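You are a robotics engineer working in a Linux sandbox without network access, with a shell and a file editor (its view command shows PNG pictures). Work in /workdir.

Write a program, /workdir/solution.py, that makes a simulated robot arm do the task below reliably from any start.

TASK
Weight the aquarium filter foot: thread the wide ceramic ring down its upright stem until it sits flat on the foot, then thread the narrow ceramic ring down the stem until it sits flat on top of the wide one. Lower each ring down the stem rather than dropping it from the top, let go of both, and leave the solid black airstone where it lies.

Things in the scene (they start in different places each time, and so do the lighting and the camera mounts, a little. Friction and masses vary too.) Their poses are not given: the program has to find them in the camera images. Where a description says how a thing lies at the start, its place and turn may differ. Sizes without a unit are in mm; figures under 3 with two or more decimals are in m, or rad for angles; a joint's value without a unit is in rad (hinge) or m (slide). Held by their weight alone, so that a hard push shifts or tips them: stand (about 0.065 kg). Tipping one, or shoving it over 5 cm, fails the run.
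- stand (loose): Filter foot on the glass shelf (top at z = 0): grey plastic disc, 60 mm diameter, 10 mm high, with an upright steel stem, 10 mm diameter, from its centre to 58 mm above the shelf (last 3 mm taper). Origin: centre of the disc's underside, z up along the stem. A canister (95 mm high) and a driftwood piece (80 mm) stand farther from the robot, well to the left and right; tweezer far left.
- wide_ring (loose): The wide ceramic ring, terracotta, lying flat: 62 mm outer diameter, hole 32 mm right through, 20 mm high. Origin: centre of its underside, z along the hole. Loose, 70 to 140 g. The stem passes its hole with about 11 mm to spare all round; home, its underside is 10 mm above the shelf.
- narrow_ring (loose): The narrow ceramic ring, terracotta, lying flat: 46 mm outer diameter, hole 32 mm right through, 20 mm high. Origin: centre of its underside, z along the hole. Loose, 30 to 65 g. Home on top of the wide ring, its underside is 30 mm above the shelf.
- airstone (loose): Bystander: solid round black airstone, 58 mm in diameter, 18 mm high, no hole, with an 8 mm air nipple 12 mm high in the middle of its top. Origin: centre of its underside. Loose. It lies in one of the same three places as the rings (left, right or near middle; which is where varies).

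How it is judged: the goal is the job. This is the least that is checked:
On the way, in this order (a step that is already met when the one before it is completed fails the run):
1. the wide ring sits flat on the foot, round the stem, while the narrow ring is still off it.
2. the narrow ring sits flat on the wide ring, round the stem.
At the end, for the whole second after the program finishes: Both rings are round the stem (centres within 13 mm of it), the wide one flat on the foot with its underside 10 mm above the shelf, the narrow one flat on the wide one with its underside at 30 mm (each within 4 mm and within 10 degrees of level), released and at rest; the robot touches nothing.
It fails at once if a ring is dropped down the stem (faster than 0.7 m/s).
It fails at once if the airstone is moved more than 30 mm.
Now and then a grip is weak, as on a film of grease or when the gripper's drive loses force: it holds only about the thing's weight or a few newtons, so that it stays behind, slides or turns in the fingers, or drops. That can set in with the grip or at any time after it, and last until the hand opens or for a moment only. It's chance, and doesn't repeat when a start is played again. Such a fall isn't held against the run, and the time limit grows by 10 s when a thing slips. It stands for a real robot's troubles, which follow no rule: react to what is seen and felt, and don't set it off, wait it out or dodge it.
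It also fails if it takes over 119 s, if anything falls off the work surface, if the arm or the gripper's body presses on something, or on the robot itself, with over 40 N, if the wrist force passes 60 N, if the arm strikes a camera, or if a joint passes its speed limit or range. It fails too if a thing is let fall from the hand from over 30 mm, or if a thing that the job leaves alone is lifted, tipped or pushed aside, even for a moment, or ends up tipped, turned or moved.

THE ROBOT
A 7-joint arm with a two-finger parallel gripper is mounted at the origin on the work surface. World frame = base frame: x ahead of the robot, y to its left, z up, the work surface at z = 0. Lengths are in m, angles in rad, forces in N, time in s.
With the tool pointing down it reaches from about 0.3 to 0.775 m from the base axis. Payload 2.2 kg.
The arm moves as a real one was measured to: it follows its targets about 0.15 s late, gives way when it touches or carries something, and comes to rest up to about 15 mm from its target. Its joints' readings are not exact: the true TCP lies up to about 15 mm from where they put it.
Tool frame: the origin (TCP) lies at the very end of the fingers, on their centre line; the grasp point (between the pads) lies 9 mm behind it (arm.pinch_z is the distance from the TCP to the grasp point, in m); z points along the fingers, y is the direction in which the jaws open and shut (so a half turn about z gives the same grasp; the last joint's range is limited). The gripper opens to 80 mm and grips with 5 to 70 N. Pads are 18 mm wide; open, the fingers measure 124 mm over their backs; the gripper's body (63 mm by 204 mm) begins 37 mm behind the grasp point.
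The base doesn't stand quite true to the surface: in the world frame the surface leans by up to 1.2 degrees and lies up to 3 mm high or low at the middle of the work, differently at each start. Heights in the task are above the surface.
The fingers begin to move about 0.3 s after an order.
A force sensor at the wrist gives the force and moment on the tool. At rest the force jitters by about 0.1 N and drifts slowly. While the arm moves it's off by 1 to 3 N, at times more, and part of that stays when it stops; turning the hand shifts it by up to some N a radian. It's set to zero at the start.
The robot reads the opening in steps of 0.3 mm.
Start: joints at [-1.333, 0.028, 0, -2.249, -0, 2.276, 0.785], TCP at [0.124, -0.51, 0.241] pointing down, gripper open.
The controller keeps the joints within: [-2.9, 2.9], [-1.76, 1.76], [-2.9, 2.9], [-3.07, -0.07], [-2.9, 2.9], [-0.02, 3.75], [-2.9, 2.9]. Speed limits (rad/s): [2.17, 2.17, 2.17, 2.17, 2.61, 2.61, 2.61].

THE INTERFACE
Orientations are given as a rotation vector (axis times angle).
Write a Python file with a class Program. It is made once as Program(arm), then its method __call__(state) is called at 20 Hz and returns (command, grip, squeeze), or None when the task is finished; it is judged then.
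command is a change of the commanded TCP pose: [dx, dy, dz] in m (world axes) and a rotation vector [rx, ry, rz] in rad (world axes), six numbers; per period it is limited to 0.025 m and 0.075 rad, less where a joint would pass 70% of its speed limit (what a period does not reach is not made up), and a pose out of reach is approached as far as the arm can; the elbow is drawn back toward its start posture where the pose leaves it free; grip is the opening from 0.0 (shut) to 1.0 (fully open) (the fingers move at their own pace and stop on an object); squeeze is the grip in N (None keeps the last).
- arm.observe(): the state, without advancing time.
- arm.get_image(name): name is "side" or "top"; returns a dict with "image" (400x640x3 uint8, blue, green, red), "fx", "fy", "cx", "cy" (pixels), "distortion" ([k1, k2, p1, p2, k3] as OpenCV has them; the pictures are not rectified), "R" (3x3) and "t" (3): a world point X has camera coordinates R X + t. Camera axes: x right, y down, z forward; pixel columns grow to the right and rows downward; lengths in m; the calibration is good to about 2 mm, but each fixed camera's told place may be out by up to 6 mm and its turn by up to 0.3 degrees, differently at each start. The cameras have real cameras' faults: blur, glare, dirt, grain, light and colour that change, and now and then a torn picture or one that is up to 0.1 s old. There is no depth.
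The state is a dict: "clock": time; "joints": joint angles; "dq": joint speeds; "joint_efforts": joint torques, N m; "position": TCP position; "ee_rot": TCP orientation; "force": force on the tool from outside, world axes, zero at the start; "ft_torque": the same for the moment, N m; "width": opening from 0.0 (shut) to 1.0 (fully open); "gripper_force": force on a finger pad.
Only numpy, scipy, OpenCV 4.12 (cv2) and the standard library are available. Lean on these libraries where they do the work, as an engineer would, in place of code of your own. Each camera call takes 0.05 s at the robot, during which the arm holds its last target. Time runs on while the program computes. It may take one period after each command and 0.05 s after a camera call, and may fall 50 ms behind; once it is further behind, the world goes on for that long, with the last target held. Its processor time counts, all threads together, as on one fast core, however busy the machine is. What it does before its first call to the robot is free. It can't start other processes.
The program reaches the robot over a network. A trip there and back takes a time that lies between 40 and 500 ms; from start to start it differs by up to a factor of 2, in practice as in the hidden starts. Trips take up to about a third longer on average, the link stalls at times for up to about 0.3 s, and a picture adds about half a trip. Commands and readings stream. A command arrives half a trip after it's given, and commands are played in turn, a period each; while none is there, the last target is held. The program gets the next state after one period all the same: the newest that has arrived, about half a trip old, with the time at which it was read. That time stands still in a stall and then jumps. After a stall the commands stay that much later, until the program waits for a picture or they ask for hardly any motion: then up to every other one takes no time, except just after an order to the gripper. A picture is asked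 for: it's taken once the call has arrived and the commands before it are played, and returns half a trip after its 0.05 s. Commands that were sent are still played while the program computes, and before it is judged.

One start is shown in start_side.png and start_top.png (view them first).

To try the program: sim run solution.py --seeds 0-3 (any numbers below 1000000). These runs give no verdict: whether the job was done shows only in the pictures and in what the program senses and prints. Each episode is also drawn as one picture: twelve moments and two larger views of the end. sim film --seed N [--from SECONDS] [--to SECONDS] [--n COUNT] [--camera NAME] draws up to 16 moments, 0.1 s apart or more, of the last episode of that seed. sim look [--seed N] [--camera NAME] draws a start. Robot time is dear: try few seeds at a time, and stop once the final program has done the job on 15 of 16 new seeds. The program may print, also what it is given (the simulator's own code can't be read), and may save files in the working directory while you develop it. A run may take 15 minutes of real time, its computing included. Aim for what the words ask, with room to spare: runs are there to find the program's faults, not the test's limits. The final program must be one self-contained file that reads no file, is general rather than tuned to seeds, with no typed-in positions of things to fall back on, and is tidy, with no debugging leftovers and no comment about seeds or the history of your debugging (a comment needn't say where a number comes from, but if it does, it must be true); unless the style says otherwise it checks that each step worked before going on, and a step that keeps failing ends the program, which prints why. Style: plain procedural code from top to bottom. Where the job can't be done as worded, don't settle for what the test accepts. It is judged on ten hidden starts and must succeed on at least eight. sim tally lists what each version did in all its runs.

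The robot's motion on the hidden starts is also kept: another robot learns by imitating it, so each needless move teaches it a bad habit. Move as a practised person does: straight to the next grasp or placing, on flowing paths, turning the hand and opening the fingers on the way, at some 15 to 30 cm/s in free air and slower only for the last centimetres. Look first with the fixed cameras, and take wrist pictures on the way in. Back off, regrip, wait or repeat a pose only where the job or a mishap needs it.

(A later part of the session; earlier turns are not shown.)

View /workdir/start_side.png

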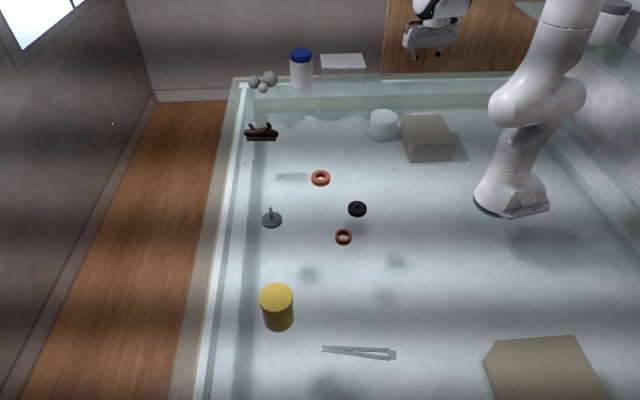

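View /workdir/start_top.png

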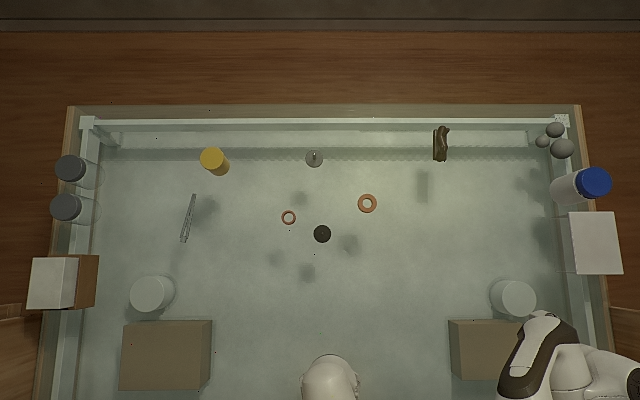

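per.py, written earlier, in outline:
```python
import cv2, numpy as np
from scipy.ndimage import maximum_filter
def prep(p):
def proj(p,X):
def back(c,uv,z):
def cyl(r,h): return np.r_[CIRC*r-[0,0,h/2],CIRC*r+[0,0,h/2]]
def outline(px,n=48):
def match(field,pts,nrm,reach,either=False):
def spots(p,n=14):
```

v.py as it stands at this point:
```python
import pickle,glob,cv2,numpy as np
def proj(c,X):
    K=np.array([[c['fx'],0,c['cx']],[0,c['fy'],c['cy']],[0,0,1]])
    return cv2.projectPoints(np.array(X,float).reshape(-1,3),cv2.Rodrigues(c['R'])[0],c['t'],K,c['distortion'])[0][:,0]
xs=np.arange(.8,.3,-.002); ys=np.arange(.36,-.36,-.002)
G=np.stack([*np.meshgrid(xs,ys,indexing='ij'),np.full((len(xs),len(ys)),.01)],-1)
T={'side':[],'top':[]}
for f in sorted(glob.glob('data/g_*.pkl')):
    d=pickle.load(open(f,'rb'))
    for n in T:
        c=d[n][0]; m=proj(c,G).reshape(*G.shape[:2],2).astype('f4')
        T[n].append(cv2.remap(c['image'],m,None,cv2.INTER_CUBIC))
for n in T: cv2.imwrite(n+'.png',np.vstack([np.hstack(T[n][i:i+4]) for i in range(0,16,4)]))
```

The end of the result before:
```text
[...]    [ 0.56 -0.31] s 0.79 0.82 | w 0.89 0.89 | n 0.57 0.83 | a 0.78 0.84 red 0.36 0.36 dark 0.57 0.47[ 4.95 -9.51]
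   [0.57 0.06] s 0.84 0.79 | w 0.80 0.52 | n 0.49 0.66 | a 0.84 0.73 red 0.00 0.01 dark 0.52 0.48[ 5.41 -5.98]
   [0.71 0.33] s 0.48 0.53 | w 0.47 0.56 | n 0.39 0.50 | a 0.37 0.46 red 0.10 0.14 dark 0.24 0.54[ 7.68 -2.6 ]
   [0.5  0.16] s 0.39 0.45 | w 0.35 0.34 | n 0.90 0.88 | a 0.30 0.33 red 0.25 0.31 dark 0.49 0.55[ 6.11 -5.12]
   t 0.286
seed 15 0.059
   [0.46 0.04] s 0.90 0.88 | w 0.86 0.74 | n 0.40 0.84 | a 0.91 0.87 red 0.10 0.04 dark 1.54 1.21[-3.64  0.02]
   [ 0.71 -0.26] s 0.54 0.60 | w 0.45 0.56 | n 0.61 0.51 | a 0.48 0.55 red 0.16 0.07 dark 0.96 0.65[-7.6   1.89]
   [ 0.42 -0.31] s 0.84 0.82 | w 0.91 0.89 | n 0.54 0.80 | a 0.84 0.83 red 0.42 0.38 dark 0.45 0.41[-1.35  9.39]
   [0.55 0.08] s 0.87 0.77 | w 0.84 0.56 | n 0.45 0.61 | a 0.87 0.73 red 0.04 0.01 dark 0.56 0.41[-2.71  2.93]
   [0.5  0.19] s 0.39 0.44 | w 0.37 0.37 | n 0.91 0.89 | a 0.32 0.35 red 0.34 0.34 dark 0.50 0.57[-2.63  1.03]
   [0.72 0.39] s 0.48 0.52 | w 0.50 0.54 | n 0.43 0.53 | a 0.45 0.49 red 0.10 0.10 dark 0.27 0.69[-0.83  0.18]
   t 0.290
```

```bash
cd /workdir; cat > cap.py <<'E'
import pickle,glob,itertools
from per import *
from scipy.spatial.transform import Rotation as Ro
from scipy.optimize import minimize
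np.set_printoptions(precision=2,suppress=True,linewidth=200)
exec(open('fk.py').read().split('log,pics')[0])
log,pics=pickle.load(open(sorted(glob.glob('data/e1_*'))[-1],'rb'))
pics=pics[2:]
for t,n,c,st,p in pics: prep(c); c['F']=fk(st['joints'])
def cap(r,tilt,h):
    d=np.c_[CIRC[:,0]*np.cos(tilt),-CIRC[:,0]*np.sin(tilt),CIRC[:,1]]*r
    return d+[.088,h,0]
def ev(r,tilt,h,draw=None):
    S=[]
    for t,n,c,st,p in pics:
        T=c['F'][5]; pts,nrm=outline(proj(c,cap(r,tilt,h)@T[:3,:3].T+T[:3,3]))
        sh,sc=match(c['grey'],pts,nrm,10); 
        g=cv2.remap(c['grey'],(pts+sh).astype('f4')[None],None,2)[0]
        S.append((g*nrm).sum(1).mean())
        if draw is not None:
            x,y=(pts.mean(0)+sh-25).astype(int); im=cv2.resize(c['image'][y:y+50,x:x+50],None,fx=5,fy=5,interpolation=2)
            for q in (pts+sh-[x,y]+.5)*5: cv2.circle(im,(int(q[0]),int(q[1])),1,(0,255,0),-1)
            draw.append(im); print(n,sh,sc)
    return np.mean(S[::2]),np.mean(S[1::2])
for r in(.030,.031,.032,.033,.034):
    print(r,[np.array(ev(r,np.radians(t),.08))*100 for t in(0,5,10,15,20)])
D=[];ev(.032,np.radians(10),.08,D)
P=[]
for t,n,c,st,p in pics[::2]:
    R=Ro.from_rotvec(st['ee_rot']).as_matrix(); PT=[];NR=[]
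    for s in(-1,1):
        b=np.array(list(itertools.product((-.009,.009),s*(st['width']*.04+np.array([0,.008])),(0,-.018))))
        pts,nrm=outline(proj(c,b@R.T+st['position']),24); k=nrm[:,1]>-.5; PT.append(pts[k]);NR.append(nrm[k])
    pts,nrm=np.vstack(PT),np.vstack(NR); sh,sc=match(c['grey'],pts,nrm,10); print(sh,sc)
    x,y=(pts.mean(0)+sh-[25,12]).astype(int); im=cv2.resize(c['image'][y:y+25,x:x+50],None,fx=10,fy=10,interpolation=2)
    for q in (pts+sh-[x,y]+.5)*10: cv2.circle(im,(int(q[0]),int(q[1])),1,(0,255,0),-1)
    P.append(im)
cv2.imwrite('v.png',np.vstack([np.hstack(D[::2]),np.hstack(D[1::2]),np.hstack(P[:3]),np.hstack(P[3:])]))
E
python3 cap.py
```

View /workdir/v.png

```text
0.03 [array([14.99, 20.34]), array([18.73, 17.55]), array([20.45, 15.  ]), array([19.32, 14.58]), array([14.81, 15.83])]
0.031 [array([14.41, 29.32]), array([19.51, 25.45]), array([22.47, 18.34]), array([20.91, 14.89]), array([16.77, 17.01])]
0.032 [array([13.5 , 35.89]), array([19.59, 35.18]), array([23.62, 30.35]), array([22.13, 21.4 ]), array([16.42, 20.89])]
0.033 [array([12.87, 35.28]), array([18.94, 38.48]), array([23.67, 38.29]), array([22.63, 32.06]), array([16.82, 24.12])]
0.034 [array([12.53, 28.01]), array([17.72, 33.64]), array([22.48, 38.42]), array([22.12, 37.54]), array([16.71, 29.05])]
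side [-0.05  6.4 ] 0.835421459582995
top [-1.75 -0.7 ] 0.867868768706242
side [0.4  6.05] 0.8174369175150952
top [-1.65 -0.35] 0.8670980828480941
side [0.8 6.6] 0.7870049367851433
top [-0.8  -0.05] 0.8675485318961399
side [0.9 6.3] 0.8071115258889142
top [-0.9   0.05] 0.8576184278200798
side [0.7 7.9] 0.8179368156904582
top [-0.8  0.6] 0.8763822325337857
side [0.8 7.8] 0.8156123067969547
top [-0.9  0.6] 0.8748751319700369
[1.35 3.2 ] 0.766600649908546
[1.55 3.1 ] 0.7635114802654787
[2.15 3.  ] 0.721595342821819
[2.2 3.3] 0.7415006560054497
[1.9  4.25] 0.7582527668835028
[2.   4.25] 0.7682916950275324
```

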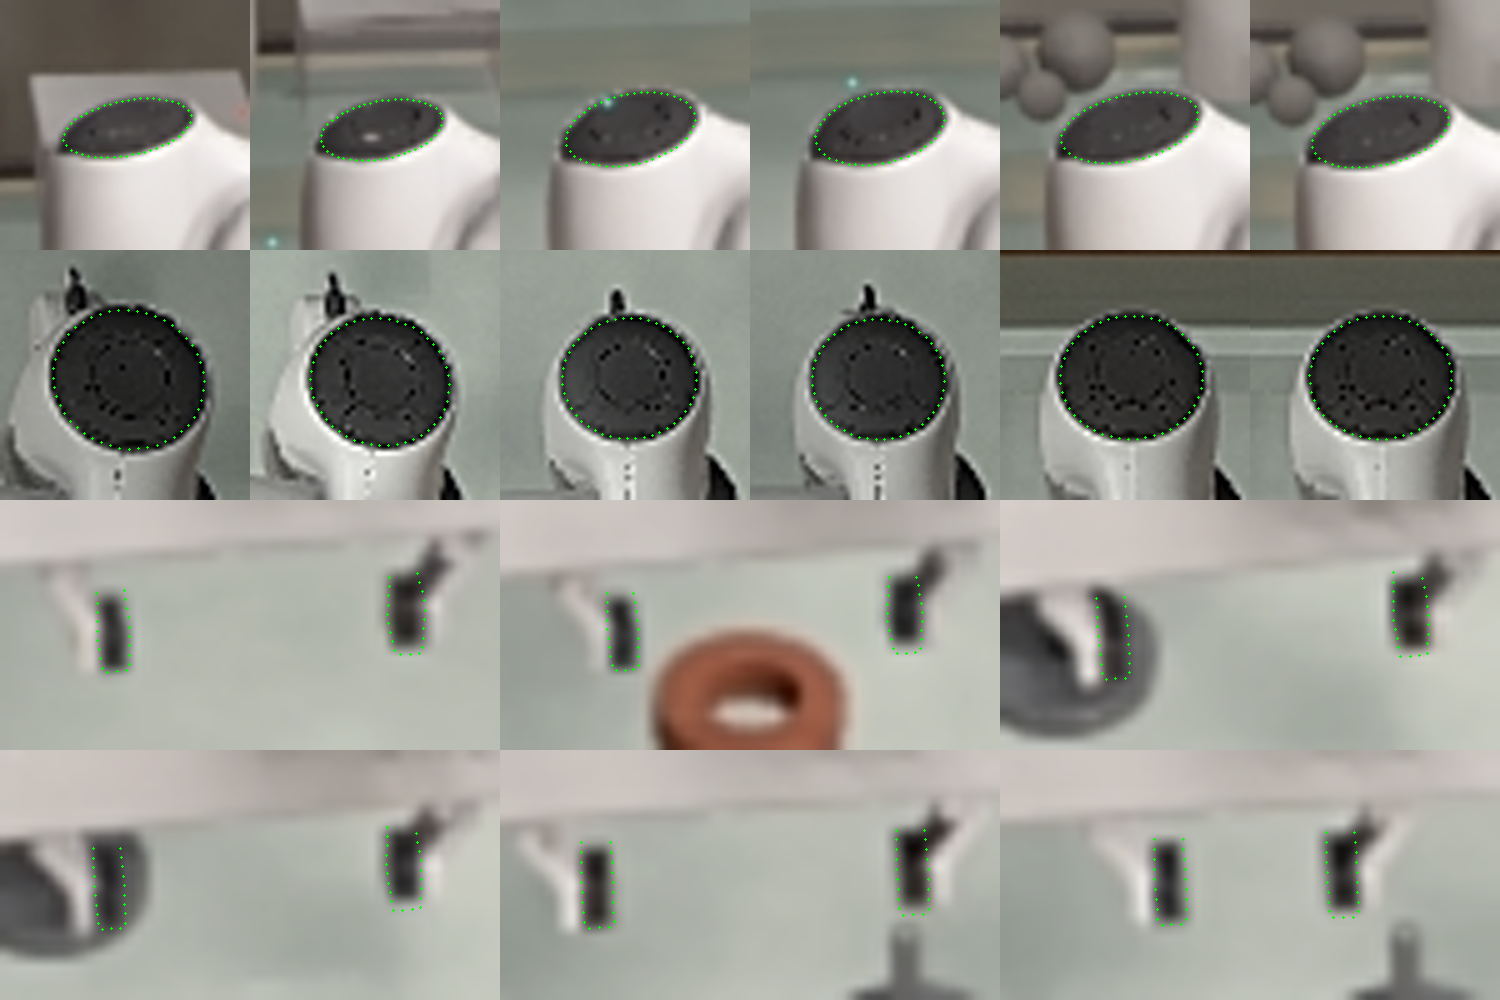

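```bash
cd /workdir; cat > solution.py <<'E'
"""Thread the wide and then the narrow ceramic ring onto the filter foot's stem.

Neither the joint readings nor the cameras' told poses are exact enough alone. The outlines
of the things, of the dark cap on the wrist and of the black finger pads are therefore matched
in the pictures and fed to one Kalman filter, which holds the joint offsets, the cameras'
errors, the shelf's plane and the places of the things.

Everything that moves the arm is a generator that yields one command per period.
"""
from itertools import product
from types import SimpleNamespace

import cv2
import numpy as np
from scipy.ndimage import maximum_filter
from scipy.optimize import approx_fprime
from scipy.spatial.transform import Rotation

# Things
RADIUS = {"stand": 0.030, "wide": 0.031, "narrow": 0.023, "airstone": 0.029}
HEIGHT = {"stand": 0.010, "wide": 0.020, "narrow": 0.020, "airstone": 0.018}
HOME = {"wide": 0.010, "narrow": 0.030}      # a ring's underside above the shelf
OTHER = {"wide": "narrow", "narrow": "wide"}
STEM_RADIUS, STEM_TOP = 0.005, 0.058

# Robot
LINKS = [(0, 0, 0.333), (0, -1, 0), (0, 1, 0.316), (0.0825, 1, 0),
         (-0.0825, -1, 0.384), (0, 1, 0), (0.088, 1, 0)]     # a, alpha in quarter turns, d
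TOOL = np.eye(4)
TOOL[:3, :3] = Rotation.from_euler("z", -np.pi / 4).as_matrix()
TOOL[2, 3] = 0.2192
CAP = np.eye(4)                              # the wrist's dark cap, in the frame of link 6
CAP[:3, :3] = Rotation.from_euler("xz", [-90, -10], degrees=True).as_matrix()
CAP[:3, 3] = 0.088, 0.072, 0.0
CAP_RADIUS = 0.033
PAD_WIDTH, PAD_THICKNESS, PAD_HEIGHT = 0.018, 0.008, 0.018
FULL_OPENING = 0.080
LAST_JOINT_MAX = 2.75

# Motion
PERIOD = 0.05
CRUISE, APPROACH, CREEP = 0.28, 0.07, 0.014  # m/s
ACCELERATION, BRAKING, TURN_RATE = 0.5, 1.5, 1.0
SQUEEZE = 35.0
OPENING = {"wide": 0.080, "narrow": 0.070}
GRASP_HEIGHT = 0.008                         # tips above the ring's underside; palm clears the stem
HOVER_HEIGHT = 0.065                         # tips above the shelf for the look before a grasp
TRAVEL_HEIGHT = 0.105
STEM_CLEARANCE = 0.028                       # ring above the stem for the look before threading
MAX_TRIES = 6

# Places in the filter's state; a thing has x, y and its underside's height above the shelf
JOINTS = slice(0, 7)
CAMERA = {"side": slice(7, 13), "top": slice(13, 19)}
SHELF = slice(19, 22)
THING = {"stand": slice(22, 25), "wide": slice(25, 28),
         "narrow": slice(28, 31), "airstone": slice(31, 34)}
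SLIP = slice(34, 37)
PRIOR = np.r_[[0.005] * 7, ([0.0028] * 3 + [0.0032] * 3) * 2, 0.002, 0.01, 0.01, [0.0] * 15]
MIDDLE = np.array([0.55, 0.0])

ANGLES = np.linspace(0, 2 * np.pi, 48, endpoint=False)
CIRCLE = np.c_[np.cos(ANGLES), np.sin(ANGLES), np.zeros_like(ANGLES)]
UP = np.array([0.0, 0.0, 1.0])


class Mishap(Exception):
    """A step did not work; the job can go on after a fresh look."""


class GiveUp(Exception):
    """The job cannot be finished."""


# ---------------------------------------------------------------- geometry under the estimate x

def link_pose(x, joints, count):
    pose = np.eye(4)
    for (a, quarter, d), angle in zip(LINKS[:count], joints + x[JOINTS]):
        c, s, ca = np.cos(angle), np.sin(angle), 1 - abs(quarter)
        pose = pose @ np.array([[c, -s, 0, a], [s * ca, c * ca, -quarter, -d * quarter],
                                [s * quarter, c * quarter, ca, d * ca], [0, 0, 0, 1]])
    return pose


def tool_pose(x, joints):
    return link_pose(x, joints, 7) @ TOOL


def above_shelf(x, xy, height):
    return np.r_[xy[:2], x[SHELF] @ np.r_[1, xy[:2] - MIDDLE] + height]


def thing_pose(x, name):
    """Pose of a thing's middle."""
    place = x[THING[name]]
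    pose = np.eye(4)
    pose[:3, 3] = above_shelf(x, place, place[2] + HEIGHT[name] / 2)
    return pose


def held_pose(x, ring, grasp_joints, joints):
    """Pose of the middle of the ring in the hand. The closing jaws centred it between them."""
    offset = np.eye(4)
    offset[:, 3] = np.linalg.solve(tool_pose(x, grasp_joints), thing_pose(x, ring)[:, 3])
    offset[1, 3] = 0.0
    offset[:3, 3] += x[SLIP]
    return tool_pose(x, joints) @ offset


def cylinder(name):
    rim, half = CIRCLE * RADIUS[name], UP * HEIGHT[name] / 2
    return np.r_[rim - half, rim + half]


def camera_pose(x, picture):
    error = x[CAMERA[picture.camera]]
    turn = cv2.Rodrigues(error[:3])[0]
    return turn @ picture.R, turn @ picture.t + error[3:]


def project(x, picture, pose, points):
    R, t = camera_pose(x, picture)
    world = points @ pose[:3, :3].T + pose[:3, 3]
    return cv2.projectPoints(world, cv2.Rodrigues(R)[0], t, picture.K, picture.distortion)[0][:, 0]


def back_project(x, picture, pixels, height):
    """Where the pixels' rays are at a given height."""
    R, t = camera_pose(x, picture)
    rays = cv2.undistortPoints(np.array(pixels, float).reshape(-1, 1, 2), picture.K, picture.distortion)
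    rays, eye = np.c_[rays[:, 0], np.ones(len(rays))] @ R, -R.T @ t
    return (eye + rays * (height - eye[2]) / rays[:, 2:])[:, :2]


# ---------------------------------------------------------------- pictures

def gradient(image):
    return np.dstack([cv2.Sobel(image, -1, 1, 0, scale=1 / 8), cv2.Sobel(image, -1, 0, 1, scale=1 / 8)])


def take_picture(r, camera):
    """A picture with edge fields in which dark things, or rings, have outward gradients."""
    shot = r.arm.get_image(camera)
    r.state = r.arm.observe()
    image = cv2.GaussianBlur(shot["image"].astype(np.float32), (0, 0), 0.6)
    level = image / np.maximum(np.median(image[130:260:2, 230:420:2], axis=(0, 1)), 1).astype(np.float32)
    blue, green, red = cv2.split(level)
    return SimpleNamespace(
        camera=camera, image=shot["image"], R=shot["R"], t=shot["t"], distortion=shot["distortion"],
        K=np.array([[shot["fx"], 0, shot["cx"]], [0, shot["fy"], shot["cy"]], [0, 0, 1]]),
        joints=r.state["joints"], width=r.state["width"] * FULL_OPENING,
        dark_edges=gradient((blue + green + red) / 3),
        ring_edges=gradient((blue + green) / 2 - 2 * (red - green) / (red + green + 0.2)))


def add_colours(picture):
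    """Add maps of how much darker, redder and yellower a pixel is than its surroundings."""
    image = cv2.GaussianBlur(picture.image.astype(np.float32), (0, 0), 0.6)
    surroundings = cv2.medianBlur(picture.image, 51).astype(np.float32)
    blue, green, red = cv2.split(np.log((image + 15) / (surroundings + 15)))
    picture.dark, picture.red, picture.yellow = -(blue + green + red) / 3, red - green, green - blue
    return picture


def sample(image, pixels):
    return cv2.remap(image, pixels.astype(np.float32)[None], None, cv2.INTER_LINEAR)[0]


def outline(pixels, count=48):
    """Evenly spread points on the pixels' convex hull, and their outward normals."""
    hull = cv2.convexHull(pixels.astype(np.float32))[:, 0].astype(float)
    edges = np.roll(hull, -1, axis=0) - hull
    lengths = np.linalg.norm(edges, axis=1)
    starts = np.r_[0, np.cumsum(lengths)]
    along = (np.arange(count) + 0.5) / count * starts[-1]
    i = np.searchsorted(starts, along) - 1
    tangents = edges[i] / lengths[i, None]
    return hull[i] + tangents * (along - starts[i])[:, None], np.c_[tangents[:, 1], -tangents[:, 0]]


def match(edges, points, normals, reach, shiny=False):
    """The shift in pixels that best lays an outline on the edges, and a score of up to 1."""
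    best = np.zeros(2)
    for span, step, power in ((reach, 0.75, 1.0), (0.8, 0.1, 0.5)):
        steps = np.arange(-span, span + 1e-6, step)
        shifts = best + np.stack(np.meshgrid(steps, steps), -1).reshape(-1, 2)
        slopes = cv2.remap(edges, (shifts[:, None] + points).astype(np.float32), None, cv2.INTER_CUBIC)
        outward, strength = (slopes * normals).sum(2), np.linalg.norm(slopes, axis=2) + 0.04
        if shiny:
            outward = np.maximum(outward, -0.7 * outward)
        i = np.argmax((outward / strength ** power).mean(1))
        best = shifts[i]
    return best, (outward[i] / strength[i]).mean()


# ---------------------------------------------------------------- the filter

def reset(r, part, value, spread):
    r.x[part] = value
    r.P[part, :] = r.P[:, part] = 0.0
    r.P[part, part] = np.diag(np.square(spread))


def measure(r, picture, edges, pose_of, shape, least_score, noise, lower=False, beside=None, shiny=False):
    """Match a convex shape near where it is expected and, if it is there, update the estimate.

    lower leaves out the upper part of the outline, beside the part over that other thing.
    """
    points, normals = outline(project(r.x, picture, pose_of(r.x), shape))
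    keep = normals[:, 1] > (-0.3 if lower else -2)
    if beside:
        other = cv2.convexHull(project(r.x, picture, thing_pose(r.x, beside), cylinder(beside)).astype(np.float32))
        keep &= np.array([cv2.pointPolygonTest(other, tuple(p), True) < -1 for p in points])
    if keep.sum() < 10:
        return False
    middle = shape.mean(0, keepdims=True)
    H = approx_fprime(r.x, lambda x: project(x, picture, pose_of(x), middle)[0], 1e-6)
    S = H @ r.P @ H.T + noise ** 2 * np.eye(2)
    reach = np.clip(3.5 * np.sqrt(S.diagonal().max()), 3, 14)
    shift, score = match(edges, points[keep], normals[keep], reach, shiny)
    if score < least_score or shift @ np.linalg.solve(S, shift) > 20:
        return False
    gain = r.P @ H.T @ np.linalg.inv(S)
    r.x += gain @ shift
    r.P -= gain @ S @ gain.T
    return True


def see_thing(r, picture, name):
    def pose_of(x):
        return thing_pose(x, name)

    if name in HOME:
        stacked = name == "narrow" and r.x[THING[name]][2] > HEIGHT[name]
        return measure(r, picture, picture.ring_edges, pose_of, cylinder(name), 0.62, 0.5 if stacked else 0.3,
                       beside="wide" if stacked else None)
    covered = name == "stand" and "wide" in r.home
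    return measure(r, picture, picture.dark_edges, pose_of, cylinder(name), 0.45, 0.8 if covered else 0.35,
                   lower=covered, shiny=name == "stand")


def see_cap(r, picture):
    return measure(r, picture, picture.dark_edges, lambda x: link_pose(x, picture.joints, 6) @ CAP,
                   CIRCLE * CAP_RADIUS, 0.5, 0.5)


def see_pads(r, picture):
    """Measure each finger pad that has no dark thing behind it; True if one was found."""
    pose = tool_pose(r.x, picture.joints)
    eye = np.linalg.solve(pose, np.r_[-picture.R.T @ picture.t, 1])
    found = False
    for side in (-1, 1):
        inner = side * picture.width / 2
        near = np.sign(eye[0]) * PAD_WIDTH / 2
        corners = list(product([near], [inner, inner + side * PAD_THICKNESS], [0, -PAD_HEIGHT]))
        if side * (inner - eye[1]) > 0:      # the gripping face is turned to the camera
            corners += product([-near], [inner], [0, -PAD_HEIGHT])
        shape = np.array(corners)
        if sample(r.dark_things, project(r.x, picture, pose, shape)).max() == 0:
            found |= measure(r, picture, picture.dark_edges, lambda x: tool_pose(x, picture.joints),
                             shape, 0.55, 0.6, lower=True)
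    return found


def see_held_ring(r, picture, ring):
    return measure(r, picture, picture.ring_edges, lambda x: held_pose(x, ring, r.grasp_joints, picture.joints),
                   cylinder(ring), 0.55, 0.5, lower=True, beside="wide" if ring == "narrow" else None)


# ---------------------------------------------------------------- finding things

def round_things(r, picture, colour, names):
    """Round things at the strongest spots of a colour map, the best match first."""
    blurred = cv2.GaussianBlur(colour, (0, 0), 5)
    rows, columns = np.nonzero((blurred == maximum_filter(blurred, 15)) & (blurred > 0.02))
    spots = back_project(r.x, picture, np.c_[columns, rows][np.argsort(-blurred[rows, columns])], 0.01)
    spots = spots[(spots[:, 0] > 0.25) & (np.linalg.norm(spots, axis=1) < 0.79) & (abs(spots[:, 1]) < 0.45)]
    found = []
    for spot in spots[:8]:
        fits = []
        for name in names:
            pose = np.eye(4)
            pose[:3, 3] = above_shelf(r.x, spot, HEIGHT[name] / 2)
            pixels = project(r.x, picture, pose, cylinder(name))
            shift, score = match(picture.ring_edges if name in HOME else picture.dark_edges, *outline(pixels), 6)
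            face = project(r.x, picture, pose, CIRCLE * (RADIUS[name] - 0.004) + UP * HEIGHT[name] / 2) + shift
            fits.append(SimpleNamespace(
                name=name, score=score, xy=back_project(r.x, picture, pixels.mean(0) + shift, pose[2, 3])[0],
                red=np.median(sample(picture.red, face)), dark=np.median(sample(picture.dark, face))))
        found.append(max(fits, key=lambda fit: fit.score))
    return sorted((fit for fit in found if fit.score > 0.66), key=lambda fit: -fit.score)


def rings_in(r, picture):
    fits = round_things(r, picture, picture.red, HOME)
    return [fit for fit in fits if fit.red > 0.06 and fit.dark < 1.2 and fit.score > 0.72]


def tall_things(r, top):
    """Points of the shelf under the canister and the driftwood."""
    mask = ((top.yellow > 0.4) | (top.dark > 0.55)).astype(np.uint8)
    rows, columns = np.nonzero(cv2.morphologyEx(mask, cv2.MORPH_OPEN, np.ones((4, 4), np.uint8))[::2, ::2])
    points = back_project(r.x, top, 2 * np.c_[columns, rows], 0.06)
    keep = (abs(points[:, 0] - 0.72) < 0.14) & (abs(abs(points[:, 1]) - 0.33) < 0.15)
    for name in THING:
        keep &= np.linalg.norm(points - r.x[THING[name]][:2], axis=1) > RADIUS[name] + 0.012
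    return points[keep]


def survey(r):
    """Find all four things in the top picture and confirm them in the side picture."""
    for _ in range(4):
        r.x, r.P = np.zeros(len(PRIOR)), np.diag(PRIOR ** 2)
        top, side = add_colours(take_picture(r, "top")), add_colours(take_picture(r, "side"))
        places = {fit.name: fit.xy for fit in reversed(rings_in(r, top))}
        discs = [fit for fit in round_things(r, top, top.dark, ["stand"])
                 if all(np.linalg.norm(fit.xy - xy) > 0.04 for xy in places.values())]
        if len(places) < 2 or len(discs) < 2:
            continue
        stand, airstone = sorted(discs[:2], key=lambda fit: fit.dark)
        places.update(airstone=airstone.xy, stand=stand.xy)
        seen = []
        for name, xy in places.items():
            reset(r, THING[name], [*xy, 0], [0.02, 0.02, 0])
            seen += [see_thing(r, top, name), see_thing(r, side, name)]
        if all(seen[::2]) and sum(seen[1::2]) >= 3:
            r.tall = tall_things(r, top)
            r.dark_things = cv2.dilate((side.dark > 0.7).astype(np.uint8), np.ones((5, 5), np.uint8))
            return
    raise GiveUp("the stand, the two rings and the airstone could not all be found")


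def off_stem(r, xy):
    return np.linalg.norm(xy[:2] - r.x[THING["stand"]][:2])


def see_at_home(r, picture, ring):
    """Whether the ring shows at its height round the stem; if not, the estimate is left as it was."""
    before = r.x.copy(), r.P.copy()
    reset(r, THING[ring], [*r.x[THING["stand"]][:2], HOME[ring]], [0.005, 0.005, 0.001])
    if see_thing(r, picture, ring) and off_stem(r, r.x[THING[ring]]) < 0.015:
        return True
    r.x, r.P = before
    return False


def find_again(r, ring, pictures):
    """Find a ring after a mishap, at home or wherever it has come to lie."""
    may_be_home = ring == "wide" or "wide" in r.home
    if may_be_home and see_at_home(r, pictures[0], ring):
        r.home.add(ring)
        return True
    r.home.discard(ring)
    fits = [fit for picture in pictures for fit in rings_in(r, picture) if fit.name == ring
            and np.linalg.norm(fit.xy - r.x[THING[OTHER[ring]]][:2]) > 0.02]
    if not fits:
        return False
    xy = fits[0].xy
    propped = any(np.linalg.norm(xy - r.x[THING[name]][:2]) < RADIUS[name] + RADIUS[ring]
                  for name in THING if name != ring)
    reset(r, THING[ring], [*xy, 0.008 * propped], [0.015, 0.015, 0.008 * propped])
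    return sum(see_thing(r, picture, ring) for picture in pictures) > propped


# ---------------------------------------------------------------- moving

def command(r, position, yaw):
    change = np.r_[position - r.aim, 0, 0, yaw - r.yaw]
    r.aim, r.yaw = position, yaw
    return change, r.opening / FULL_OPENING, SQUEEZE


def hold(r, seconds, until=lambda: False):
    for _ in range(round(seconds / PERIOD)):
        if until():
            return True
        yield command(r, r.aim, r.yaw)
    return until()


def rounded(corners):
    """Points about 1 mm apart along a polyline whose corners are cut by parabolas."""
    t = np.linspace(0, 1, 100)[:, None]
    pieces = [corners[:1]]
    for i in range(1, len(corners) - 1):
        cuts = []
        for j in (i - 1, i + 1):
            leg = corners[j] - corners[i]
            share = 0.6 if j in (0, len(corners) - 1) else 0.5
            cuts.append(corners[i] + leg * min(share, 0.15 / (np.linalg.norm(leg) + 1e-9)))
        pieces.append((1 - t) ** 2 * cuts[0] + 2 * t * (1 - t) * corners[i] + t ** 2 * cuts[1])
    points = np.concatenate(pieces + [corners[-1:]])
    along = np.r_[0, np.cumsum(np.linalg.norm(np.diff(points, axis=0), axis=1) + 1e-9)]
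    even = np.linspace(0, along[-1], int(along[-1] / 0.001) + 3)
    return np.column_stack([np.interp(even, along, axis) for axis in points.T]), even


def glide(r, corners, yaw=None, speed=CRUISE, creep=0.0, stop=lambda: False):
    """Take the fingertips past the corners, creeping over the last stretch; True if stopped early."""
    path, along = rounded(np.array([r.aim] + [corner - r.offset for corner in corners]))
    across = np.r_[0, np.cumsum(np.linalg.norm(np.diff(path[:, :2], axis=0), axis=1) + 1e-6)]
    share = across / across[-1]
    yaws = r.yaw + (0 if yaw is None else yaw - r.yaw) * share ** 2 * (3 - 2 * share)
    bend = np.linalg.norm(np.gradient(np.gradient(path, along, axis=0), along, axis=0), axis=1)
    limit = np.minimum(np.sqrt(2 * ACCELERATION / (bend + 1e-6)), TURN_RATE / (abs(np.gradient(yaws, along)) + 1e-6))
    limit = np.minimum(limit, np.where(along > along[-1] - creep, CREEP, speed))
    limit[-1] = 0.0
    ahead = limit ** 2 + 2 * ACCELERATION * along
    limit = np.sqrt(np.minimum.accumulate(ahead[::-1])[::-1] - 2 * ACCELERATION * along + 1e-5)

    done, pace, stopped = 0.0, 0.0, False
    while done < along[-1]:
        stopped = stopped or stop()
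        for _ in range(5):
            pace += (-BRAKING if stopped else ACCELERATION) * PERIOD / 5
            pace = np.clip(pace, 0, np.interp(done, along, limit))
            done += pace * PERIOD / 5
        if pace == 0:
            break
        yield command(r, np.array([np.interp(done, along, axis) for axis in path.T]), np.interp(done, along, yaws))
    return stopped


def fingertips(r):
    return tool_pose(r.x, r.state["joints"])[:3, 3]


def travel(r, goal, yaw, stop=lambda: False):
    """Arc over everything and come down on the goal, so that joint friction acts as in a descent."""
    start = r.aim + r.offset
    height = max(goal[2] + 0.022, above_shelf(r.x, goal, TRAVEL_HEIGHT)[2])
    corners = [np.r_[goal[:2], height], goal]
    if start[2] > height + 0.08:             # from high up, swing round the base on the way down
        middle = (start + corners[0]) / 2
        middle[:2] *= max(1, 0.40 / np.linalg.norm(middle[:2]))
        corners.insert(0, middle)
    elif start[2] < height - 0.01 and np.linalg.norm((goal - start)[:2]) > 0.025:
        corners.insert(0, np.r_[start[:2], height])
    elif np.linalg.norm((goal - start)[:2]) <= 0.025 and start[2] > goal[2] + 0.015:
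        corners = [np.r_[goal[:2], goal[2] + 0.015], goal]
    return (yield from glide(r, corners, yaw, stop=stop))


def descend(r, goal, stop, creep=0.0):
    """Line up over the goal in the first centimetres, then go straight down to it."""
    lined_up = np.r_[goal[:2], (r.aim + r.offset)[2] - 0.006]
    return (yield from glide(r, [lined_up, np.r_[goal[:2], lined_up[2] - 0.012], goal],
                             speed=APPROACH, creep=creep, stop=stop))


def choose_yaw(r, xy, ring, at_stand):
    """The hand's turn that clears the neighbours, shows the pads to the side camera and turns least."""
    def gap(points, half_sizes, yaw):
        c, s = np.cos(yaw), np.sin(yaw)
        outside = abs((points - xy) @ np.array([[c, -s], [s, c]])) - half_sizes
        return np.min(np.linalg.norm(np.maximum(outside, 0), axis=1) + np.minimum(outside.max(1), 0), initial=1.0)

    rims = {name: r.x[THING[name]][:2] + CIRCLE[:, :2] * RADIUS[name] for name in THING}
    low = np.concatenate([rims[name] for name in THING if name != ring
                          and not (at_stand and (name == "stand" or name in r.home))])
    stem = r.x[THING["stand"]][:2] + CIRCLE[:, :2] * STEM_RADIUS
    tall = r.tall if at_stand else np.r_[r.tall, stem]

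    def cost(yaw):
        room = min(gap(low, [0.011, OPENING[ring] / 2 + 0.018], yaw), gap(tall, [0.032, 0.102], yaw))
        askew = abs((yaw - np.arctan2(*(r.side_eye - xy)[::-1]) + np.pi / 2) % np.pi - np.pi / 2)
        return 150 * max(0, 0.02 - room) + max(0, askew - 0.35) + 0.3 * abs(yaw - r.yaw)

    lowest = np.pi / 4 + np.arctan2(xy[1], xy[0]) - LAST_JOINT_MAX
    yaws = np.r_[r.yaw, lowest + np.arange(0, np.pi, 0.04)]
    return min(yaws[yaws >= lowest], key=cost)


# ---------------------------------------------------------------- the steps

def lift_force(r):
    return np.median(r.forces[-3:])


def ring_lost(r, ring):
    return r.state["width"] * FULL_OPENING < 2 * RADIUS[ring] - 0.010


def confirm_home(r, side, ring):
    if not (see_at_home(r, side, ring) or see_at_home(r, take_picture(r, "side" if ring == "narrow" else "top"), ring)):
        raise Mishap(f"the {ring} ring is not seen at home")


def hover_over(r, ring):
    """Go above the ring and measure it and the hand; returns the side picture."""
    place = r.x[THING[ring]]
    r.opening = OPENING[ring]
    yield from travel(r, above_shelf(r.x, place, HOVER_HEIGHT + place[2]), choose_yaw(r, place[:2], ring, False))
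    yield from hold(r, 0.25)
    for _ in range(3):
        if not r.height_known:
            r.height_known = see_cap(r, take_picture(r, "top"))
        side = take_picture(r, "side")
        hand_seen = [see_cap(r, side), see_pads(r, side)]
        r.offset = fingertips(r) - r.aim
        r.P[THING[ring], THING[ring]] += np.diag([0.001, 0.001, 0]) ** 2
        if see_thing(r, side, ring) and any(hand_seen) and r.height_known:
            r.offset = fingertips(r) - r.aim
            return side
    raise Mishap(f"the hand and the {ring} ring could not both be seen before the grasp")


def grasp(r, ring):
    place = r.x[THING[ring]]
    rest = lift_force(r)

    def blocked():
        return lift_force(r) - rest > 5

    def closed():
        return blocked() or ring_lost(r, ring) or (r.state["gripper_force"] > 0.5 * SQUEEZE and fits())

    def fits():
        return abs(r.state["width"] * FULL_OPENING - 2 * RADIUS[ring]) < 0.004

    if (yield from descend(r, above_shelf(r.x, place, place[2] + GRASP_HEIGHT), blocked)):
        raise Mishap(f"the fingers met something on the way down to the {ring} ring")
    r.opening = 0.0
    yield from hold(r, 1.8, until=closed)
    if blocked() or not fits():
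        raise Mishap(f"the fingers did not close on the {ring} ring")
    r.grasp_joints = r.state["joints"]
    reset(r, SLIP, 0.0, [0.001, 0.0005, 0.004])


def ring_underside(r, ring):
    return held_pose(r.x, ring, r.grasp_joints, r.state["joints"])[:3, 3] - UP * HEIGHT[ring] / 2


def carry(r, ring, xy, height, yaw):
    """Bring the held ring's underside to a height above a place."""
    goal = above_shelf(r.x, xy, height) + fingertips(r) - ring_underside(r, ring)
    yield from travel(r, goal, yaw, stop=lambda: ring_lost(r, ring))
    if (yield from hold(r, 0.25, until=lambda: ring_lost(r, ring))):
        raise Mishap(f"the {ring} ring slipped out of the fingers")


def lower(r, ring, xy, height):
    """Lower the held ring until it bears on something; returns how far above its seat that was."""
    r.offset = fingertips(r) - r.aim
    seat = above_shelf(r.x, xy, height)
    rest = lift_force(r)

    def gap():
        return ring_underside(r, ring)[2] - seat[2]

    def stop():
        return ring_lost(r, ring) or lift_force(r) - rest > (2.0 if gap() < 0.008 else 4.5)

    beyond = 0.020
    goal = seat + fingertips(r) - ring_underside(r, ring) - UP * beyond
    stopped = yield from descend(r, goal, stop, creep=beyond + 0.004)
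    stopped = stopped or (yield from hold(r, 0.8, until=stop))
    if ring_lost(r, ring):
        raise Mishap(f"the {ring} ring slipped out of the fingers while it was lowered")
    if not stopped:
        raise Mishap(f"nothing was felt under the {ring} ring")
    return gap()


def let_go(r, ring):
    """Take the pressure off while the fingers open, so that the hand does not sink afterwards."""
    r.opening = OPENING[ring]
    yield from glide(r, [np.r_[(r.aim + r.offset)[:2], fingertips(r)[2]]], speed=APPROACH)
    if not (yield from hold(r, 2.5, until=lambda: r.state["width"] * FULL_OPENING > 2 * RADIUS[ring] + 0.003)):
        raise GiveUp("the fingers do not open")


def line_up(r, ring):
    """Measure hand, ring and stand above the stem; False if the ring no longer sits well in the hand."""
    for spread in (0.001, 0.012):
        side = take_picture(r, "side")
        if ring_lost(r, ring):
            raise Mishap(f"the {ring} ring slipped out of the fingers above the stem")
        see_cap(r, side)
        r.P[THING["stand"], THING["stand"]] += np.diag([spread, spread, 0]) ** 2
        stand_seen = see_thing(r, side, "stand")
        ring_seen = see_held_ring(r, side, ring)
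        if stand_seen and ring_seen:
            break
    return ring_seen and abs(r.x[SLIP][2]) < 0.011


def thread(r, ring):
    """Carry the held ring to the stem and seat it; failing that, lay it back where it lay."""
    source, source_yaw = r.x[THING[ring]].copy(), r.yaw
    for _ in range(2):
        stem = r.x[THING["stand"]][:2]
        yield from carry(r, ring, stem, STEM_TOP + STEM_CLEARANCE, choose_yaw(r, stem, ring, True))
        if not line_up(r, ring):
            break
        gap = yield from lower(r, ring, r.x[THING["stand"]][:2], HOME[ring])
        if gap < 0.016:
            reset(r, THING[ring], [*ring_underside(r, ring)[:2], HOME[ring]], [0.003, 0.003, 0.001])
            r.home.add(ring)
            yield from let_go(r, ring)
            return
        print(f"the {ring} ring caught {gap * 1000:.0f} mm above its seat")
        r.P[THING["stand"], THING["stand"]] += np.diag([0.008, 0.008, 0]) ** 2
    yield from carry(r, ring, source, 0.040, source_yaw)
    yield from lower(r, ring, source, source[2])
    yield from let_go(r, ring)
    raise Mishap(f"the {ring} ring would not go on as it was held")


def rise(r):
    here = r.aim + r.offset
    yield from glide(r, [np.r_[here[:2], max(here[2], above_shelf(r.x, here, TRAVEL_HEIGHT)[2])]])
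    yield from hold(r, 0.15)


def recover(r, ring):
    """Open the hand, lift it and find the ring again, moving out of the cameras' way if need be."""
    r.opening = OPENING[ring]
    if not ring_lost(r, ring):
        yield from hold(r, 0.6)
    yield from rise(r)
    for attempt in range(3):
        pictures = [add_colours(take_picture(r, camera)) for camera in ("side", "top")]
        if off_stem(r, fingertips(r)) < 0.1:
            r.P[THING["stand"], THING["stand"]] += np.diag([0.003, 0.003, 0]) ** 2
        if find_again(r, ring, pictures):
            return
        if attempt == 0:
            bearing = min(np.arctan2(r.aim[1], r.aim[0]), 0) - 0.6
            aside = np.array([0.48 * np.cos(bearing), 0.48 * np.sin(bearing), 0.20])
            yield from glide(r, [r.aim + r.offset + 0.05 * UP, aside], max(r.yaw, bearing - np.pi / 2))
            yield from hold(r, 0.25)
    raise GiveUp(f"the {ring} ring is not lying flat anywhere in view")


def job(r):
    survey(r)
    for _ in range(MAX_TRIES):
        try:
            if "wide" not in r.home:
                ring = "wide"
                yield from hover_over(r, ring)
                yield from grasp(r, ring)
                yield from thread(r, ring)
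            if "narrow" not in r.home:
                ring = "narrow"
                side = yield from hover_over(r, ring)
                ring = "wide"
                confirm_home(r, side, ring)
                ring = "narrow"
                yield from grasp(r, ring)
                yield from thread(r, ring)
                yield from rise(r)
                confirm_home(r, take_picture(r, "side"), ring)
            print("both rings are on the stem")
            return
        except Mishap as mishap:
            print(mishap)
            yield from recover(r, ring)
    raise GiveUp(f"the job was not done in {MAX_TRIES} tries")


class Program:
    def __init__(self, arm):
        self.robot = SimpleNamespace(arm=arm, forces=[], opening=FULL_OPENING, offset=np.zeros(3),
                                     home=set(), height_known=False)
        self.steps = None

    def __call__(self, state):
        r = self.robot
        r.state = state
        r.forces.append(state["force"][2])
        if self.steps is None:
            axes = Rotation.from_rotvec(state["ee_rot"]).as_matrix()
            r.aim, r.yaw = np.array(state["position"]), np.arctan2(axes[1, 0], axes[0, 0])
            self.steps = job(r)
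        try:
            return next(self.steps, None)
        except GiveUp as reason:
            print("giving up:", reason)
            return None
E
sed -i 's|            r.tall = tall_things(r, top)|            r.tall, r.side_eye = tall_things(r, top), (-side.R.T @ side.t)[:2]|' solution.py
cat > off.py <<'E'
import pickle,glob,time,numpy as np,cv2
import solution as S
from types import SimpleNamespace as NS
np.set_printoptions(precision=1,suppress=True,linewidth=200)
T=[]
for k,f in enumerate(sorted(glob.glob('data/g_*.pkl'))):
    d=pickle.load(open(f,'rb')); n=[0]
    def gi(c): n[0]+=1; return d[c][0]
    r=NS(arm=NS(get_image=gi,observe=lambda:d['st']),home=set(),yaw=-1.333)
    t=time.process_time(); S.survey(r); t=time.process_time()-t
    Y=[]
    for ring,at in(('wide',0),('wide',1),('narrow',0),('narrow',1)):
        xy=r.x[S.THING['stand' if at else ring]][:2]
        r.yaw=S.choose_yaw(r,xy,ring,at); Y.append((xy,r.yaw))
        if at: r.home.add(ring); r.x[S.THING[ring]][:2]=xy; 
        else: Y[-1]=(xy.copy(),r.yaw)
    print(k,n,'%.2f'%t,r.x[19:22]*1e3,np.sqrt(np.diag(r.P))[19:22]*1e3,np.degrees([y for _,y in Y]))
    xs=np.arange(.86,.3,-.002); ys=np.arange(.42,-.42,-.002)
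    G=np.stack([*np.meshgrid(xs,ys,indexing='ij'),np.full((len(xs),len(ys)),.06)],-1)
    p=S.take_picture(r,'top'); im=cv2.remap(p.image,S.project(r.x,p,np.eye(4),G.reshape(-1,3)).reshape(*G.shape[:2],2).astype('f4'),None,1)
    px=lambda q:(int((.42-q[1])/.002),int((.86-q[0])/.002))
    for q in r.tall: cv2.circle(im,px(q),0,(255,0,255),-1)
    for (xy,y),col in zip(Y,[(0,0,255),(0,255,0),(255,0,0),(0,255,255)]):
        R=np.array([[np.cos(y),-np.sin(y)],[np.sin(y),np.cos(y)]])
        cv2.polylines(im,[np.array([px(xy+R@[a*.032,b*.102]) for a,b in((1,1),(1,-1),(-1,-1),(-1,1))])],True,col)
    T.append(im)
cv2.imwrite('v.png',np.vstack([np.hstack(T[i:i+4]) for i in range(0,16,4)]))
E
python3 off.py
```

View /workdir/v.png

```text
0 [2] 0.15 [ 0.2 -0.9 10.9] [1.9 8.4 6.2] [-78.2 -78.2 -82.9 -82.9]
1 [2] 0.14 [ 0.5 -8.7  0.5] [1.9 7.2 5.7] [-83.3 -83.3 -86.  -86. ]
2 [2] 0.31 [-0.4  2.2 11.1] [1.9 7.1 5.8] [-77.9 -77.9 -82.3 -82.3]
3 [2] 0.27 [-0.2 -4.5  0.8] [1.9 8.6 5.8] [58.6 60.5 60.5 60.5]
4 [2] 0.28 [-0.2  6.5 -4.6] [1.9 8.1 6.3] [-77.5 -77.5 -77.5 -77.5]
5 [2] 0.36 [-0.1 -3.7 12. ] [1.9 6.6 5.9] [-72.2 -72.2 -87.8 -87.8]
6 [2] 0.36 [-0.1 -1.  -2.7] [1.9 9.2 6. ] [-80.7 -80.7 -80.7 -80.7]
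7 [2] 0.26 [-0.  -2.2  7.9] [1.9 9.3 6.1] [-76.4 -76.4 -76.4 -76.4]
8 [2] 0.30 [ -0.5 -10.8   2.3] [1.9 6.3 5.5] [-88.6 -88.6 -88.6 -88.6]
9 [2] 0.32 [ 0.4 -2.1 -1.6] [1.9 9.1 5.9] [-80.3 -89.3 -89.3 -89.3]
10 [2] 0.28 [ -0.4 -10.4   3.6] [1.9 6.8 5.7] [-82.6 -82.6 -85.5 -85.5]
11 [2] 0.23 [ 0.2  0.8 -4.2] [1.9 9.2 6.9] [-76.4 -52.1 -45.8 -72.7]
12 [2] 0.37 [ 0.5 -9.8  7.6] [1.9 6.8 5.7] [-87.6 -87.6 -87.6 -87.6]
13 [2] 0.31 [-0.3  2.1 -4.6] [1.9 9.5 6.5] [-83.  -83.  -87.7 -87.7]
14 [2] 0.37 [ 0.2  1.1 -4.1] [1.9 9.4 5.5] [-68.  -72.2 -79.7 -79.7]
15 [2] 0.37 [-0.1  2.   8.8] [1.9 9.3 5.8] [ -81.3 -102.3  -92.1  -95.4]
```

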